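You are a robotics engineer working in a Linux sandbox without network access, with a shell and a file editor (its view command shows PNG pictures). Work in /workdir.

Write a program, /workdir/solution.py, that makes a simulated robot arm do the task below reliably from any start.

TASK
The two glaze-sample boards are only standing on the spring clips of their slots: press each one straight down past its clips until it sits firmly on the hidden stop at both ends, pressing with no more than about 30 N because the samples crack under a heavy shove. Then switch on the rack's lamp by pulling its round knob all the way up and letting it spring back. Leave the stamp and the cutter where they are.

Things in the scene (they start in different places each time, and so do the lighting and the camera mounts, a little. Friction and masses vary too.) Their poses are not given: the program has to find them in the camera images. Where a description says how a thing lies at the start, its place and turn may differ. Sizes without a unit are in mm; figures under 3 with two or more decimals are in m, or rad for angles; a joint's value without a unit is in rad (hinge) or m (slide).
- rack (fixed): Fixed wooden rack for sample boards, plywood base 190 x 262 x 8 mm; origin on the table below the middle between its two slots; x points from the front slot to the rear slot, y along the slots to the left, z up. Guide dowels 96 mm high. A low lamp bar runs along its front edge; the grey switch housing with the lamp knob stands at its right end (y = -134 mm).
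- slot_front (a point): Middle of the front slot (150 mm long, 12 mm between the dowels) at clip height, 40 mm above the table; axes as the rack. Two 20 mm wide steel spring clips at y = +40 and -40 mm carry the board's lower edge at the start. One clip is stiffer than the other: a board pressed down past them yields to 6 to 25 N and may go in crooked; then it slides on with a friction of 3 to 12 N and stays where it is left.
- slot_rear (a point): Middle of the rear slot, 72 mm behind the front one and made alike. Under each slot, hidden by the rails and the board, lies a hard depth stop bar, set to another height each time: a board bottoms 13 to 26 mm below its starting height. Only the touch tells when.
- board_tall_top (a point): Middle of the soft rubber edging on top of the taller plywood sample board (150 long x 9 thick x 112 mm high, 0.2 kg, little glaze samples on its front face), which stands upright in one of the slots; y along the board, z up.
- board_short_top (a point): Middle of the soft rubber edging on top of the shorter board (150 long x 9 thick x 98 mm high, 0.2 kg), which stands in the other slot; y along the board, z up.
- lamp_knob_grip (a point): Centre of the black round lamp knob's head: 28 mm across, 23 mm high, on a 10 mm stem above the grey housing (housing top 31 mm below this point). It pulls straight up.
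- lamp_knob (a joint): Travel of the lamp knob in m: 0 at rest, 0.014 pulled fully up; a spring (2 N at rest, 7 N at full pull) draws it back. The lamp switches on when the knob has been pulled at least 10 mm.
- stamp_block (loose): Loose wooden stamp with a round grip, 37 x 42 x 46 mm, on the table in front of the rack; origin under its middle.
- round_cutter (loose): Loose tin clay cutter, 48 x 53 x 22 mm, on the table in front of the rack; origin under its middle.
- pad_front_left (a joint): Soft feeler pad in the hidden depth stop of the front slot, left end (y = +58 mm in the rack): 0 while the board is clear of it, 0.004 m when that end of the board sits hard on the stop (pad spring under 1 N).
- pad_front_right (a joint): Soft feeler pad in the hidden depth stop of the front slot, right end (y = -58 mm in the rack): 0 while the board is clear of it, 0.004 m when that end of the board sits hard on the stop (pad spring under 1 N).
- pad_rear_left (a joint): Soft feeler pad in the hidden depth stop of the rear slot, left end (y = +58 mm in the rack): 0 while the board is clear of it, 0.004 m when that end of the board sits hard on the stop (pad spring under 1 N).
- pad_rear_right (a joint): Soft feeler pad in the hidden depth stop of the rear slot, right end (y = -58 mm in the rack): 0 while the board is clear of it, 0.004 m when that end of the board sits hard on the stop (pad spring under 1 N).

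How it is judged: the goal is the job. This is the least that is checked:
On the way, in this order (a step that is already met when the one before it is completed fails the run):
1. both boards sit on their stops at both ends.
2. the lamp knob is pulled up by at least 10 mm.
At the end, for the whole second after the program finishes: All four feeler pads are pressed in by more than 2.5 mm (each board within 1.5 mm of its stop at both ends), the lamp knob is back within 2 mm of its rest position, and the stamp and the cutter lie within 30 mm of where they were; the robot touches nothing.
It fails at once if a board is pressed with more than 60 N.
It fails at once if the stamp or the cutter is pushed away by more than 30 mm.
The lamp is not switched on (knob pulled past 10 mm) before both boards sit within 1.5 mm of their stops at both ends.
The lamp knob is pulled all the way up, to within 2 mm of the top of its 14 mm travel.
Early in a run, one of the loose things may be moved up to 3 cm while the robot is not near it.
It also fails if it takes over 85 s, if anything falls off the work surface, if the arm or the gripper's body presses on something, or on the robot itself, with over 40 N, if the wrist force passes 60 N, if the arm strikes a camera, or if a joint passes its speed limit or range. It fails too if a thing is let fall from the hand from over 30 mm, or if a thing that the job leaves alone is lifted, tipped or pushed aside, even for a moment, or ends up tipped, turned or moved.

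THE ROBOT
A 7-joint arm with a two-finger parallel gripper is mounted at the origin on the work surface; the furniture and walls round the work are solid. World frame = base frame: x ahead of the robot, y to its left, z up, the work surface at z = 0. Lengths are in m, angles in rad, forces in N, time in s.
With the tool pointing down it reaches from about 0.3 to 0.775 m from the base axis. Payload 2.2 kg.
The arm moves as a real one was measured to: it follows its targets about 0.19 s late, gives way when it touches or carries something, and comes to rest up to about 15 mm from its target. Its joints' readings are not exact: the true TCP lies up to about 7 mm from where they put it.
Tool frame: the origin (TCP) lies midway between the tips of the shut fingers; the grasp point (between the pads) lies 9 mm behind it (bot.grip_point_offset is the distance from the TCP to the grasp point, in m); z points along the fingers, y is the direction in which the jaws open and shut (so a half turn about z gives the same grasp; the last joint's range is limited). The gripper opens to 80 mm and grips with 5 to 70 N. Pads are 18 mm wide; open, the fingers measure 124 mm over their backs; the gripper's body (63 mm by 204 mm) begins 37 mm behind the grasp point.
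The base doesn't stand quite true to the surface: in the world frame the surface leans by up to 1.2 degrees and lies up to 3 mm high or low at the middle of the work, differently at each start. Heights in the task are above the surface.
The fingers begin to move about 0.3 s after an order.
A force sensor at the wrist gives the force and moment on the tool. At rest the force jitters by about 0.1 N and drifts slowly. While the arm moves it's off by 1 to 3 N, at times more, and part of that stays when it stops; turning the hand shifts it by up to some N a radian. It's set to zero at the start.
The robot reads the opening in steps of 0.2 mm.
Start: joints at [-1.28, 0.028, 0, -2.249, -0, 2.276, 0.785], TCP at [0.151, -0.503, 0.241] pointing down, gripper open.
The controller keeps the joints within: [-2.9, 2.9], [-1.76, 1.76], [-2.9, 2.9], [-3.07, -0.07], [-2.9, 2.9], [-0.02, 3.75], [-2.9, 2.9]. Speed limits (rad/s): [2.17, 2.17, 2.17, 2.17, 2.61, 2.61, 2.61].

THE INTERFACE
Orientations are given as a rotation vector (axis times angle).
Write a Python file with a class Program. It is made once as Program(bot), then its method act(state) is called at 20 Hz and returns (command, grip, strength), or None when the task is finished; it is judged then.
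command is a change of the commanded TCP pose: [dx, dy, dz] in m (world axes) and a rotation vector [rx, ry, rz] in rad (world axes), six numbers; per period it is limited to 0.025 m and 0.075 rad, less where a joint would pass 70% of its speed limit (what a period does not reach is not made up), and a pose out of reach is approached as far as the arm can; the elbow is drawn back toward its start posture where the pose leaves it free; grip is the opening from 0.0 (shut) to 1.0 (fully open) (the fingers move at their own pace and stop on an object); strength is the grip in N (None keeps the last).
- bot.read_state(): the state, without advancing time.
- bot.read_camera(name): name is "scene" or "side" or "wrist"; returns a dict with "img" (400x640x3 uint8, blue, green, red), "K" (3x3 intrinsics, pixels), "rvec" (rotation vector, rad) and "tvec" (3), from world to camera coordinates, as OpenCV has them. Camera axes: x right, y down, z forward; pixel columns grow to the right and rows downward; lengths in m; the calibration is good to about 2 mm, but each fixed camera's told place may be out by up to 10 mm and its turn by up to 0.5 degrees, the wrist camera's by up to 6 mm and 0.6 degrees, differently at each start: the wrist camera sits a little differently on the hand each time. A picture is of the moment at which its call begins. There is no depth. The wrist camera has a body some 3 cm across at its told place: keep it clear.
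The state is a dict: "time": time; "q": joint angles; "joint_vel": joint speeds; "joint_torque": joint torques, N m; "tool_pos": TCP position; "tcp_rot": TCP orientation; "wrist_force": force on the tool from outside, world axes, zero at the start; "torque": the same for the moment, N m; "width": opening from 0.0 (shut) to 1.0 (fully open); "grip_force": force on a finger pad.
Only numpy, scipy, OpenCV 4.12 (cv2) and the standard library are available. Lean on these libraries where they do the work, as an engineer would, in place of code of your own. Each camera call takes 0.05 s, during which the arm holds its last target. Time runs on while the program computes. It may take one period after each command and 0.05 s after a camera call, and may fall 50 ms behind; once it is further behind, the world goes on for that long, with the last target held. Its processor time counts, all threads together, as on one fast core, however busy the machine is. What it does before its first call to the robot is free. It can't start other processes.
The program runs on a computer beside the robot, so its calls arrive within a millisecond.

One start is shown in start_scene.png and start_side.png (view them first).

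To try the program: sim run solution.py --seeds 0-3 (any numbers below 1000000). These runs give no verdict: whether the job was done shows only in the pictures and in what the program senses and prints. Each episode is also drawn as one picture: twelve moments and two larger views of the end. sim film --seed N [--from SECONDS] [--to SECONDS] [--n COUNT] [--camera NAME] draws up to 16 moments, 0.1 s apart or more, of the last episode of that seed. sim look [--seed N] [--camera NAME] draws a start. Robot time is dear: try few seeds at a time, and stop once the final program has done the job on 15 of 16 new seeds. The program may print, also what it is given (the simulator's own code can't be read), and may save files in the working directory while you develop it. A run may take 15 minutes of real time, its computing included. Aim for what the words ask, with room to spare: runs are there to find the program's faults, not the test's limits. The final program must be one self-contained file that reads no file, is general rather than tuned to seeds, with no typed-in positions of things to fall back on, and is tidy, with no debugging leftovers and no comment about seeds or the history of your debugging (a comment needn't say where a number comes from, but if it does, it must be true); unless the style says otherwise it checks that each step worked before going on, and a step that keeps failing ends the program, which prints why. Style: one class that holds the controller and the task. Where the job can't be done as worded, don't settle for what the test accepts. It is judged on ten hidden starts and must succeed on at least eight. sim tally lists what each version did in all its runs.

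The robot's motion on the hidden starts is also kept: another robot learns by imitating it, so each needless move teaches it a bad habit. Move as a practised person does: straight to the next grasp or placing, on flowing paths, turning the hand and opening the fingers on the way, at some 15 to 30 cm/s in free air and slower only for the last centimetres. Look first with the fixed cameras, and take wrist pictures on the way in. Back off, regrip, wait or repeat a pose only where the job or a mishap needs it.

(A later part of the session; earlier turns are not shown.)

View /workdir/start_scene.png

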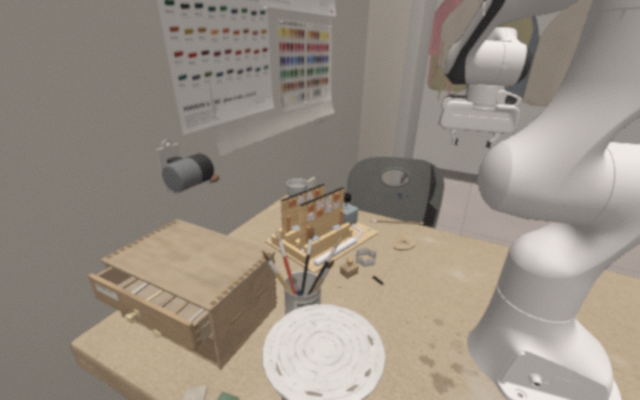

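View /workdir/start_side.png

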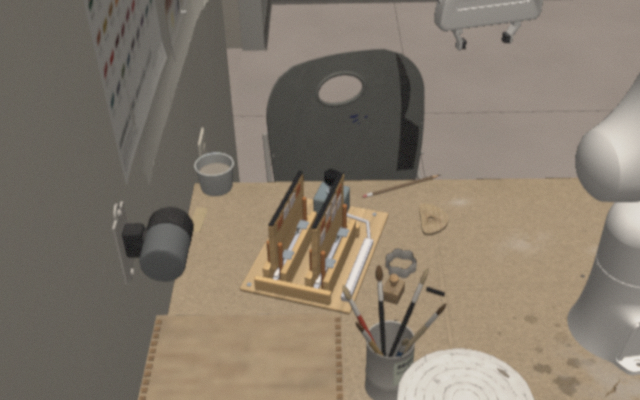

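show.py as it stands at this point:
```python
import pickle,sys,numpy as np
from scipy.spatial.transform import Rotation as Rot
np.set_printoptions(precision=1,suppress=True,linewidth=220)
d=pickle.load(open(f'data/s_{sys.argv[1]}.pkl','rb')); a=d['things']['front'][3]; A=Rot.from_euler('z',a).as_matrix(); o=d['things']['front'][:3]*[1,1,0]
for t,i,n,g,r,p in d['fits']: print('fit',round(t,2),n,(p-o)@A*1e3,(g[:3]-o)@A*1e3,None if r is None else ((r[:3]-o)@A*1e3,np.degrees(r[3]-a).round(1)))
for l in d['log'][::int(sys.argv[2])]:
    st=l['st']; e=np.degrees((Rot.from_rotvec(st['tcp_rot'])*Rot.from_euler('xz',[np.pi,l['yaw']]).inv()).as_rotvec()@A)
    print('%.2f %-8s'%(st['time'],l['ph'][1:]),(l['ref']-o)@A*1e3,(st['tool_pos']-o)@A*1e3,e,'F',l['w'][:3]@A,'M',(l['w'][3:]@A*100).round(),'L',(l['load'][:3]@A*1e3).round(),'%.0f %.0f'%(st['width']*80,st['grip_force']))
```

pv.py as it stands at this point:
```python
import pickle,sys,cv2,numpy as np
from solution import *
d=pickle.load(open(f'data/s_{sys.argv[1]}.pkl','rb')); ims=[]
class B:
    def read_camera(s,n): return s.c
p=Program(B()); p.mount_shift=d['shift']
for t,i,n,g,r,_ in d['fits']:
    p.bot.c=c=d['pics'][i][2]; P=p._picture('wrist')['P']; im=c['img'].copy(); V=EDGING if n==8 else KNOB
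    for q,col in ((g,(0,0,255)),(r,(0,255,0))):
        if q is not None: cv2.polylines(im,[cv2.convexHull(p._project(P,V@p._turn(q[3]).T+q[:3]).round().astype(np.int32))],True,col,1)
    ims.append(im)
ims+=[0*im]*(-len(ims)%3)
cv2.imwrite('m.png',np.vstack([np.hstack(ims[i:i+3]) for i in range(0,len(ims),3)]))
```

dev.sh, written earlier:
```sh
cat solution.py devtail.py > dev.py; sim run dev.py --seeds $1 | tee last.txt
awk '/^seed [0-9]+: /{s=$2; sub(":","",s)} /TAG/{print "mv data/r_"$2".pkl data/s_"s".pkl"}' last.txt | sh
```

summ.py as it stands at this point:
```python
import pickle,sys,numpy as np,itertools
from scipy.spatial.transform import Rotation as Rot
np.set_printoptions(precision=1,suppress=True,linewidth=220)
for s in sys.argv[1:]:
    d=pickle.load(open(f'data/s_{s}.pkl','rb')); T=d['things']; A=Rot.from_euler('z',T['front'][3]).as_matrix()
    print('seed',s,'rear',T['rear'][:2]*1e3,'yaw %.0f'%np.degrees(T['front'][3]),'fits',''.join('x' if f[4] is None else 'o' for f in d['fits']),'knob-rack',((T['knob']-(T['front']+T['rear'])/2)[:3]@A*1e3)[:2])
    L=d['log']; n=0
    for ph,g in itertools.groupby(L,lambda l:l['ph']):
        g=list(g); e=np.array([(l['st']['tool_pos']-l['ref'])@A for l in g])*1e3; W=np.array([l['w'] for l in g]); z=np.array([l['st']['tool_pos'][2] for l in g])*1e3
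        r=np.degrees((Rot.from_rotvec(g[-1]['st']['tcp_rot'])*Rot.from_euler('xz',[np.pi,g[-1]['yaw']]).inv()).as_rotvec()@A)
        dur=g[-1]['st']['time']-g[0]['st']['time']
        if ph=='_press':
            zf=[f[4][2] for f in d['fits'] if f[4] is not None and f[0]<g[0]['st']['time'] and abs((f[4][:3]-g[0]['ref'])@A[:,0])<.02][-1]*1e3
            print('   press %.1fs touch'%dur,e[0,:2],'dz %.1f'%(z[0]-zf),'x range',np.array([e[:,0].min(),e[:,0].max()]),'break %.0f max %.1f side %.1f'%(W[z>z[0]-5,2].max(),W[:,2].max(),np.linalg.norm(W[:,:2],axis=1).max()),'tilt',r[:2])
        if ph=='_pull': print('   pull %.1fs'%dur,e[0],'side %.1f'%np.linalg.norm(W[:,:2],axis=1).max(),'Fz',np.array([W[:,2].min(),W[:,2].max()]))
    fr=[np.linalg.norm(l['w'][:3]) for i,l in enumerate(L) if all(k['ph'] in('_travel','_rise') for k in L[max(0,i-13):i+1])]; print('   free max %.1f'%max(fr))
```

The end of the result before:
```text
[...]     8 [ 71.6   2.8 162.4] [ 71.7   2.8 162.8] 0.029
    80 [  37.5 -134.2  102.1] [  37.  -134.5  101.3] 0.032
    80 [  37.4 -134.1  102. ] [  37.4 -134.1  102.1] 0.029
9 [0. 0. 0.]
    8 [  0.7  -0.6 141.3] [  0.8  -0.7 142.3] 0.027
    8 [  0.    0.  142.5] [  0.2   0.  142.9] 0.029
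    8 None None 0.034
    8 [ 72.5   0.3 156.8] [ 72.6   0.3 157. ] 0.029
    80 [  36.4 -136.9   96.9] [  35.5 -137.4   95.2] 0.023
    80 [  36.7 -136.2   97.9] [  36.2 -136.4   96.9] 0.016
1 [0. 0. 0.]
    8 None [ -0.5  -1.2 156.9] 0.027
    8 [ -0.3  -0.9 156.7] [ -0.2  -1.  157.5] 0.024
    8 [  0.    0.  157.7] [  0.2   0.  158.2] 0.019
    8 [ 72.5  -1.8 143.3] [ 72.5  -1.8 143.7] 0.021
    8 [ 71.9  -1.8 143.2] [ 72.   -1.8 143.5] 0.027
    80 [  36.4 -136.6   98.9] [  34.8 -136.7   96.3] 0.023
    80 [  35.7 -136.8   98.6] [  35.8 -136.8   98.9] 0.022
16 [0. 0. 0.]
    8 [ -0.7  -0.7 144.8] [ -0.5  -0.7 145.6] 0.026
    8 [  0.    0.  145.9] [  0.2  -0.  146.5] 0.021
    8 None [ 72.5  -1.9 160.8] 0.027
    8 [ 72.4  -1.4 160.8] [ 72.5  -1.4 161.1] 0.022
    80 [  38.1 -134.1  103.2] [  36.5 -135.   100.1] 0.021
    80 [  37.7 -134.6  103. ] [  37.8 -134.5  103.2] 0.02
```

```bash
cd /workdir; sh dev.sh 30-33 | grep -v -E "TAG|drawn"; python3 summ.py 30 31 32 33;  python3 show.py 30 1 | grep press | head -45
```

```text
seed 30: ran (14.0 s)
  peaks (forces smoothed over 0.04 s; joint_speed as a share of its limit): {'wrist_N': 24.97, 'joint_speed': 0.23}
  printed:
    The front board sank 21.9 mm and holds 24.2 N.
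    Trouble seating the rear board: the fingers did not meet it
    Trouble seating the rear board: the fingers did not meet it
    Trouble seating the rear board: the fingers did not meet it
    Stopped: seating the rear board failed 3 times
seed 31: ran (16.9 s)
  peaks (forces smoothed over 0.04 s; joint_speed as a share of its limit): {'wrist_N': 24.49, 'joint_speed': 0.28}
  printed:
    The front board sank 23.8 mm and holds 24.3 N.
    The rear board sank 19.1 mm and holds 24.0 N.
    The knob rose 14.5 mm and holds 11.9 N.
    Done: both boards are seated and the lamp knob was pulled and let go.
seed 32: ran (17.7 s)
  peaks (forces smoothed over 0.04 s; joint_speed as a share of its limit): {'wrist_N': 26.19, 'joint_speed': 0.26}
  printed:
    The front board sank 15.6 mm and holds 25.1 N.
    The rear board sank 21.9 mm and holds 25.7 N.
    The knob rose 14.4 mm and holds 12.5 N.
    Done: both boards are seated and the lamp knob was pulled and let go.
seed 33: ran (17.1 s)
  peaks (forces smoothed over 0.04 s; joint_speed as a share of its limit): {'wrist_N': 24.75, 'joint_speed': 0.27}
  printed:
    The front board sank 17.8 mm and holds 24.2 N.
    The rear board sank 23.0 mm and holds 24.1 N.
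    The knob rose 14.5 mm and holds 12.0 N.
    Done: both boards are seated and the lamp knob was pulled and let go.
4 run
3.45 press    [  0.    0.  133.4] [ -0.1  -0.1 142.7] [0.2 0.1 0. ] F [-0.4 -0.6  4.1] M [-26.  -3.   1.] L [-1.  0. -3.] 80 3
3.50 press    [  0.    0.  133.4] [  0.7  -0.7 142.1] [ 0.  -0.1  0. ] F [ 0.3 -0.5  3. ] M [-8.  6. -1.] L [-1.  0. -5.] 80 2
3.55 press    [  0.    0.  133.4] [  1.1  -1.1 141.5] [-0.  -0.2  0. ] F [ 0.  -0.9  3.6] M [-10.   4.   0.] L [-2.  0. -8.] 80 2
3.60 press    [  0.    0.  133.4] [  1.6  -1.4 141.1] [-0.1 -0.4  0. ] F [-0.4  0.6  7.5] M [51.  3.  1.] L [ -3.   1. -10.] 80 4
3.65 press    [  0.    0.  133.4] [  2.2  -1.2 141. ] [-0.1 -0.5  0. ] F [-2.  -0.1  8.6] M [21.  5.  2.] L [ -4.   1. -13.] 80 5
3.70 press    [  0.    0.  133.4] [  2.2  -1.2 140.9] [-0.2 -0.6  0. ] F [-2.1  0.3  9.4] M [18. 10.  4.] L [ -5.   1. -15.] 80 5
3.75 press    [  0.    0.  133.4] [  2.   -1.1 140.4] [-0.2 -0.6  0. ] F [-0.9 -0.   7.7] M [19.  5.  2.] L [ -6.   1. -18.] 80 4
3.80 press    [  0.    0.  133.4] [  1.6  -1.  139.2] [-0.3 -0.7  0. ] F [ 0.2 -0.2  6.4] M [12. 14.  2.] L [-4.  1. -9.] 80 3
3.85 press    [  0.    0.  133.4] [  0.6  -0.9 136.9] [-0.3 -0.8  0. ] F [-0.4 -0.6  4.3] M [5. 7. 3.] L [ -5.   1. -11.] 80 2
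3.90 press    [  0.    0.  133.4] [ -1.1  -0.7 133.4] [-0.3 -0.7  0. ] F [-0.5 -0.8  2.2] M [  2. -10.   0.] L [ -5.   1. -12.] 80 1
3.95 press    [  0.    0.  133.4] [ -1.8  -0.5 130.5] [-0.2 -0.6  0. ] F [ 1.8 -0.6  2.2] M [ 2. -9.  2.] L [ -5.   1. -14.] 80 2
4.00 press    [  0.    0.  133.4] [ -1.6  -0.4 129. ] [-0.2 -0.7  0. ] F [ 2.2 -0.7  2.4] M [ 0. -2.  2.] L [ -5.   1. -15.] 80 1
4.05 press    [  0.    0.  133.4] [ -1.6  -0.3 127.9] [-0.2 -0.7  0. ] F [ 1.6 -0.6  2. ] M [  2. -12.   3.] L [ -5.   1. -17.] 80 1
4.10 press    [  0.    0.  133.4] [ -1.5  -0.3 127.1] [-0.2 -0.7  0. ] F [ 1.6 -0.7  1.8] M [  3. -10.   1.] L [ -5.   1. -18.] 80 1
4.15 press    [  0.    0.  133.4] [ -1.4  -0.2 126.3] [-0.2 -0.7  0. ] F [ 1.3 -0.5  2.5] M [ 2. -9.  2.] L [ -4.   1. -20.] 80 1
4.20 press    [  0.    0.  133.4] [ -1.4  -0.2 125.4] [-0.2 -0.7  0. ] F [ 1.2 -0.4  2.3] M [-3. -9. -0.] L [ -4.   1. -21.] 80 1
4.25 press    [  0.    0.  133.4] [ -1.3  -0.1 124.4] [-0.2 -0.7  0. ] F [ 1.4 -0.2  2.6] M [-5. -8. -0.] L [ -4.   1. -23.] 80 1
4.30 press    [  0.    0.  133.4] [ -1.2  -0.1 123.3] [-0.2 -0.7  0. ] F [ 1.2 -0.3  2.8] M [-3. -7.  2.] L [ -4.   1. -24.] 80 2
4.35 press    [  0.    0.  133.4] [ -1.1  -0.1 122.2] [-0.1 -0.7  0. ] F [0.  2.1 8.7] M [-6. -5. -2.] L [ -5.   1. -26.] 80 5
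4.40 press    [  0.    0.  133.4] [ -0.4   0.1 122.1] [-0.2 -0.9  0.1] F [0.6 0.  5.7] M [-34. -10.   5.] L [ -5.   2. -28.] 80 3
4.45 press    [  0.    0.  133.4] [ -0.    0.1 122. ] [-0.3 -1.   0.1] F [0.7 0.3 7. ] M [-15.  -2.  -1.] L [ -5.   2. -31.] 80 4
4.50 press    [  0.    0.  133.4] [  0.3   0.2 121.9] [-0.3 -1.1  0.1] F [ 0.9 -0.1  7.9] M [-14.   3.  -1.] L [ -6.   2. -33.] 80 4
4.55 press    [  0.    0.  133.4] [  0.7   0.4 121.8] [-0.4 -1.1  0.1] F [-1.3  0.7 10.9] M [-26.  10.  -3.] L [ -7.   2. -36.] 80 6
4.60 press    [  0.    0.  133.4] [  0.7   0.5 121.6] [-0.4 -1.2  0.1] F [-1.3  1.  11.3] M [-28.  12.  -1.] L [ -8.   2. -38.] 80 6
4.65 press    [  0.    0.  133.4] [  0.8   0.7 121.5] [-0.5 -1.2  0.1] F [-2.   1.3 13.4] M [-33.  10.  -1.] L [ -9.   3. -41.] 80 7
4.70 press    [  0.    0.  133.4] [  0.9   0.9 121.3] [-0.6 -1.3  0.1] F [-2.2  1.6 15.5] M [-41.  14.  -4.] L [-10.   3. -42.] 80 8
4.75 press    [  0.    0.  133.4] [  1.1   1.1 121.1] [-0.7 -1.5  0.1] F [-2.8  1.7 17.5] M [-43.   9.  -4.] L [-11.   3. -43.] 80 9
4.80 press    [  0.    0.  133.4] [  1.4   1.3 121. ] [-0.9 -1.7  0.1] F [-2.8  1.9 19.5] M [-43.  17.  -3.] L [-12.   4. -44.] 80 10
4.85 press    [  0.    0.  133.4] [  1.7   1.4 120.9] [-1.  -1.8  0.1] F [-3.5  1.4 22.2] M [-8. 20. -2.] L [-13.   4. -44.] 80 12
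4.90 press    [  0.    0.  133.4] [  1.8   1.4 120.8] [-1.1 -1.9  0.1] F [-3.9  1.3 23.3] M [27. 22.  5.] L [-14.   4. -44.] 80 12
4.95 press    [  0.    0.  133.4] [  1.8   1.5 120.8] [-1.1 -2.   0.1] F [-3.5  1.5 23.5] M [43. 21.  2.] L [-15.   4. -44.] 80 12
5.00 press    [  0.    0.  133.4] [  1.8   1.5 120.8] [-1.1 -2.1  0.1] F [-2.9  1.3 23.5] M [61. 21.  5.] L [-16.   4. -45.] 80 12
5.05 press    [  0.    0.  133.4] [  1.7   1.5 120.8] [-1.2 -2.2  0.1] F [-2.5  1.4 23.6] M [76. 19.  3.] L [-17.   5. -46.] 80 12
5.10 press    [  0.    0.  133.4] [  1.7   1.6 120.8] [-1.2 -2.3  0.1] F [-2.   1.2 23.9] M [91. 19.  2.] L [-17.   5. -46.] 80 12
Traceback (most recent call last):
  File "/workdir/summ.py", line 6, in <module>
    print('seed',s,'rear',T['rear'][:2]*1e3,'yaw %.0f'%np.degrees(T['front'][3]),'fits',''.join('x' if f[4] is None else 'o' for f in d['fits']),'knob-rack',((T['knob']-(T['front']+T['rear'])/2)[:3]@A*1e3)[:2])
                                                                                                                                                               ~^^^^^^^^
KeyError: 'knob'
```

```bash
cd /workdir; sed -i "s/T=d\['things'\];/T=d['things']; T.setdefault('knob',T['front']);/" summ.py; python3 summ.py 31 32 33;  python3 show.py 30 2 | awk '$1=="fit" || ($1>5.2 && $1<9)'; sed -i 's/, *,/,/' pv.py; python3 pv.py 30
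```

View /workdir/m.png

```text
seed 31 rear [ 608.5 -166.5] yaw -10 fits xoooooo knob-rack [   1.6 -132.3]
   press 2.2s touch [ 1.2 -0.6] dz -1.0 x range [-1.1  4.2] break 16 max 23.9 side 2.9 tilt [ 0.  -2.9]
   press 2.2s touch [-1.1 -1.2] dz -1.5 x range [-2.3  1.7] break 18 max 23.8 side 3.7 tilt [-0.1 -1.8]
   pull 1.2s [-0.3  1.9 -0.6] side 6.3 Fz [-15.9   2.4]
   free max 3.1
seed 32 rear [ 549.  -100.2] yaw -9 fits oooxooo knob-rack [   1.2 -136.3]
   press 2.1s touch [-0.   0.1] dz 2.2 x range [-2.2  3.5] break 16 max 25.1 side 3.9 tilt [-0.3 -3.4]
   press 3.2s touch [-1.1 -0. ] dz 0.0 x range [-4.6  2.1] break 23 max 26.5 side 4.9 tilt [-0.4 -2.7]
   pull 1.2s [ 0.1  3.  -0.6] side 12.0 Fz [-15.4   1.7]
   free max 3.1
seed 33 rear [ 614.9 -116.1] yaw 2 fits oooooo knob-rack [   0.4 -133.2]
   press 2.0s touch [ 2.2 -1.2] dz -0.6 x range [-0.5  4.1] break 11 max 24.2 side 3.0 tilt [-0.8 -2.8]
   press 2.2s touch [-1.3 -0.7] dz -0.7 x range [-2.5  1.4] break 14 max 23.8 side 5.0 tilt [-1.  -1.5]
   pull 1.2s [ 0.2  1.8 -0.1] side 7.1 Fz [-13.    3.5]
   free max 3.0
fit 2.15 8 [-26.5 -25.5 250.5] [  1.    1.8 138. ] (array([ -0.2,   1.7, 137.8]), np.float64(0.3))
fit 2.4 8 [ -8.6  -1.8 209.6] [ -0.2   1.7 137.8] (array([  0. ,   0. , 140.8]), np.float64(0.0))
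fit 2.5 8 [ -4.8   0.4 192.9] [ 72.   -0.  126.8] (array([ 72.6,  12.4, 175.7]), np.float64(0.4))
fit 6.25 8 [ 50.1   5.9 205.5] [ 72.6  12.4 175.7] None
fit 6.35 8 [ 60.7   9.1 209. ] [ 72.6  12.4 175.7] None
fit 6.45 8 [ 66.5  11.2 204.2] [ 72.6  12.4 175.7] None
fit 8.5 8 [ 78.6  10.8 208.3] [ 72.6  12.4 175.7] None
fit 8.6 8 [ 78.4  10.8 208.3] [ 72.6  12.4 175.7] None
fit 8.7 8 [ 78.2  10.8 208.1] [ 72.6  12.4 175.7] None
fit 10.55 8 [ 75.5  11.  208.1] [ 72.6  12.4 175.7] None
fit 10.65 8 [ 75.4  11.  208. ] [ 72.6  12.4 175.7] None
fit 10.75 8 [ 75.3  11.  207.9] [ 72.6  12.4 175.7] None
5.30 travel   [  0.    0.  120.8] [  1.7   1.6 120.9] [-1.3 -2.6  0.1] F [-0.4  1.1 20.4] M [108.   9.  -1.] L [ -9.   2. -17.] 80 11
5.40 travel   [  0.    0.  122.3] [  1.7   1.6 121.1] [-1.3 -2.6  0.1] F [-0.3  1.2 15.7] M [93. 11.  1.] L [-4.  1. -8.] 80 8
5.50 travel   [  0.3   0.1 129.8] [  1.9   1.5 121.3] [-1.3 -2.6  0.1] F [-0.9  1.4 11. ] M [68. 11.  4.] L [-0.  0. -0.] 80 6
5.60 travel   [  2.    0.3 143.2] [  1.3   1.4 121.6] [-1.3 -2.1  0.1] F [-0.8  1.   2.1] M [26.  3.  4.] L [0. 0. 0.] 80 1
5.70 travel   [  7.2   1.2 161.9] [  0.7   0.4 122.8] [-1.2 -1.3 -0.1] F [-0.6  0.2 -1.3] M [ 0. -5. -0.] L [0. 0. 0.] 80 0
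5.80 travel   [ 18.8   3.2 182.9] [  2.8  -1.3 128.8] [-1.1 -0.8 -0.5] F [-0.8 -0.7 -1.9] M [15. -9.  2.] L [0. 0. 0.] 80 0
5.90 travel   [ 34.1   5.8 197.9] [  8.   -2.1 142.3] [-1.2 -0.5 -0.8] F [-1.   0.5 -1.5] M [-7. -9. -1.] L [0. 0. 0.] 80 0
6.00 travel   [ 50.    8.5 205.6] [ 17.4  -1.4 162.6] [-1.3 -0.6 -0.7] F [-0.9 -0.5  0.2] M [10. -8.  1.] L [0. 0. 0.] 80 0
6.10 travel   [ 63.8  10.9 206. ] [ 30.3   0.9 183.9] [-1.5 -0.9 -0.4] F [-0.1 -1.8  1. ] M [36.  1.  1.] L [0. 0. 0.] 80 0
6.20 travel   [ 71.5  12.2 199.4] [ 43.9   4.2 200.1] [-1.5 -1.3  0.1] F [-0.1 -0.9  0.1] M [19. -1.  0.] L [0. 0. 0.] 80 0
6.35 travel   [ 72.6  12.4 193.7] [ 60.7   9.1 209. ] [-1.5 -1.8  0.6] F [ 0.5 -0.5  0.4] M [14.  6.  1.] L [0. 0. 0.] 80 0
6.55 descend  [ 72.6  12.4 185.7] [ 68.3  11.7 196.7] [-1.1 -0.9  0.7] F [-0.   0.8 -0.4] M [-14.   2.  -0.] L [0. 0. 0.] 80 0
6.65 descend  [ 72.6  12.4 182.6] [ 68.9  11.2 190.9] [-0.9 -0.4  0.6] F [-0.4 -0.6 -0.5] M [ 9. -5.  0.] L [0. 0. 0.] 80 0
6.75 descend  [ 72.6  12.4 181.9] [ 69.1  10.6 185.9] [-0.8  0.   0.5] F [ 0.  -0.6  0.1] M [ 8. -1.  0.] L [0. 0. 0.] 80 0
6.85 descend  [ 72.6  12.4 181.3] [ 69.5  10.5 181.8] [-0.6  0.4  0.4] F [-0.1 -0.2 -0. ] M [ 2. -3. -2.] L [0. 0. 0.] 80 0
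6.95 descend  [ 72.6  12.4 180.7] [ 70.2  10.8 179.6] [-0.4  0.5  0.3] F [-0.3  0.1  0.3] M [-2. -8. -1.] L [0. 0. 0.] 80 0
7.05 descend  [ 72.6  12.4 178.7] [ 70.8  11.3 179. ] [-0.3  0.5  0.2] F [-0.2  0.3  0.3] M [-7. -8.  0.] L [0. 0. 0.] 80 0
7.15 descend  [ 72.6  12.4 175.1] [ 71.2  11.8 179.1] [-0.2  0.5  0.1] F [-0.5  0.3  0.6] M [ -8. -12.  -0.] L [0. 0. 0.] 80 0
7.25 descend  [ 72.6  12.4 171.1] [ 71.2  12.1 178.7] [-0.2  0.5  0.1] F [-0.4  0.3  0.8] M [-7. -8.  0.] L [0. 0. 0.] 80 0
7.35 descend  [ 72.6  12.4 167.1] [ 71.7  12.2 177.2] [-0.1  0.4  0. ] F [-0.1  0.2  0.9] M [-7. -4.  0.] L [0. 0. 0.] 80 0
7.45 descend  [ 72.6  12.4 165.7] [ 72.4  12.1 174.2] [-0.1  0.4 -0. ] F [-0.   0.2  1. ] M [-5. -3. -1.] L [0. 0. 0.] 80 0
7.55 descend  [ 72.6  12.4 165.7] [ 73.   12.  170.2] [-0.1  0.3 -0. ] F [-0.3  0.2  0.5] M [-4. -8. -1.] L [0. 0. 0.] 80 0
7.65 travel   [ 72.6  12.4 168.2] [ 73.2  11.9 166.7] [-0.1  0.4 -0.1] F [-0.1  0.5  0. ] M [-11.  -1.  -1.] L [ 0.  0. -1.] 80 0
7.75 travel   [ 72.7  12.3 175.7] [ 73.3  11.8 165. ] [-0.   0.4 -0.1] F [-0.3  0.2  0.1] M [-5. -9. -0.] L [ 0.  0. -1.] 80 0
7.85 travel   [ 72.8  12.2 189. ] [ 73.4  11.8 164.9] [-0.   0.4 -0.1] F [-0.2  0.2  0.2] M [-6. -3. -1.] L [ 0.  0. -0.] 80 0
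7.95 travel   [ 73.   12.  200.8] [ 74.6  11.7 166.6] [-0.1  0.2 -0.2] F [-0.8  0.5 -0.4] M [ -9. -12.  -1.] L [ 0.  0. -0.] 80 0
8.05 travel   [ 73.2  11.9 208.7] [ 77.5  11.2 173.2] [-0.2 -0.4 -0.2] F [-0.1 -0.3 -0.1] M [ 3. -1. -0.] L [0. 0. 0.] 80 0
8.15 travel   [ 73.2  11.9 212. ] [ 79.2  10.6 184.1] [-0.2 -0.7 -0.3] F [ 0.3 -0.5  1.1] M [7. 5. 1.] L [0. 0. 0.] 80 0
8.25 rise     [ 73.2  11.9 212. ] [ 79.8  10.4 195.7] [-0.3 -0.9 -0.4] F [-0.2 -0.2  0.7] M [-0. -3. -1.] L [0. 0. 0.] 80 0
8.35 rise     [ 73.2  11.9 212. ] [ 79.1  10.5 204.1] [-0.4 -1.  -0.5] F [-0.3  0.1  1.3] M [-4. -3.  0.] L [0. 0. 0.] 80 0
8.45 travel   [ 73.1  11.9 207.5] [ 78.6  10.7 207.9] [-0.4 -1.1 -0.5] F [0.  0.2 1. ] M [-7.  4. -1.] L [0. 0. 4.] 80 0
8.60 travel   [ 72.6  12.4 194.9] [ 78.4  10.8 208.3] [-0.4 -1.  -0.5] F [0.1 0.2 0.2] M [-7.  4. -1.] L [0. 0. 2.] 80 0
8.80 descend  [ 72.6  12.4 189.7] [ 76.9  11.1 206.3] [-0.4 -0.8 -0.5] F [-0.3 -0.4  0.8] M [  6. -10.   1.] L [0. 0. 1.] 80 0
8.90 descend  [ 72.6  12.4 185.7] [ 74.1  11.7 201.3] [-0.3 -0.2 -0.4] F [ 0.4 -0.1 -0.4] M [ 4.  8. -1.] L [0. 0. 1.] 80 0
```

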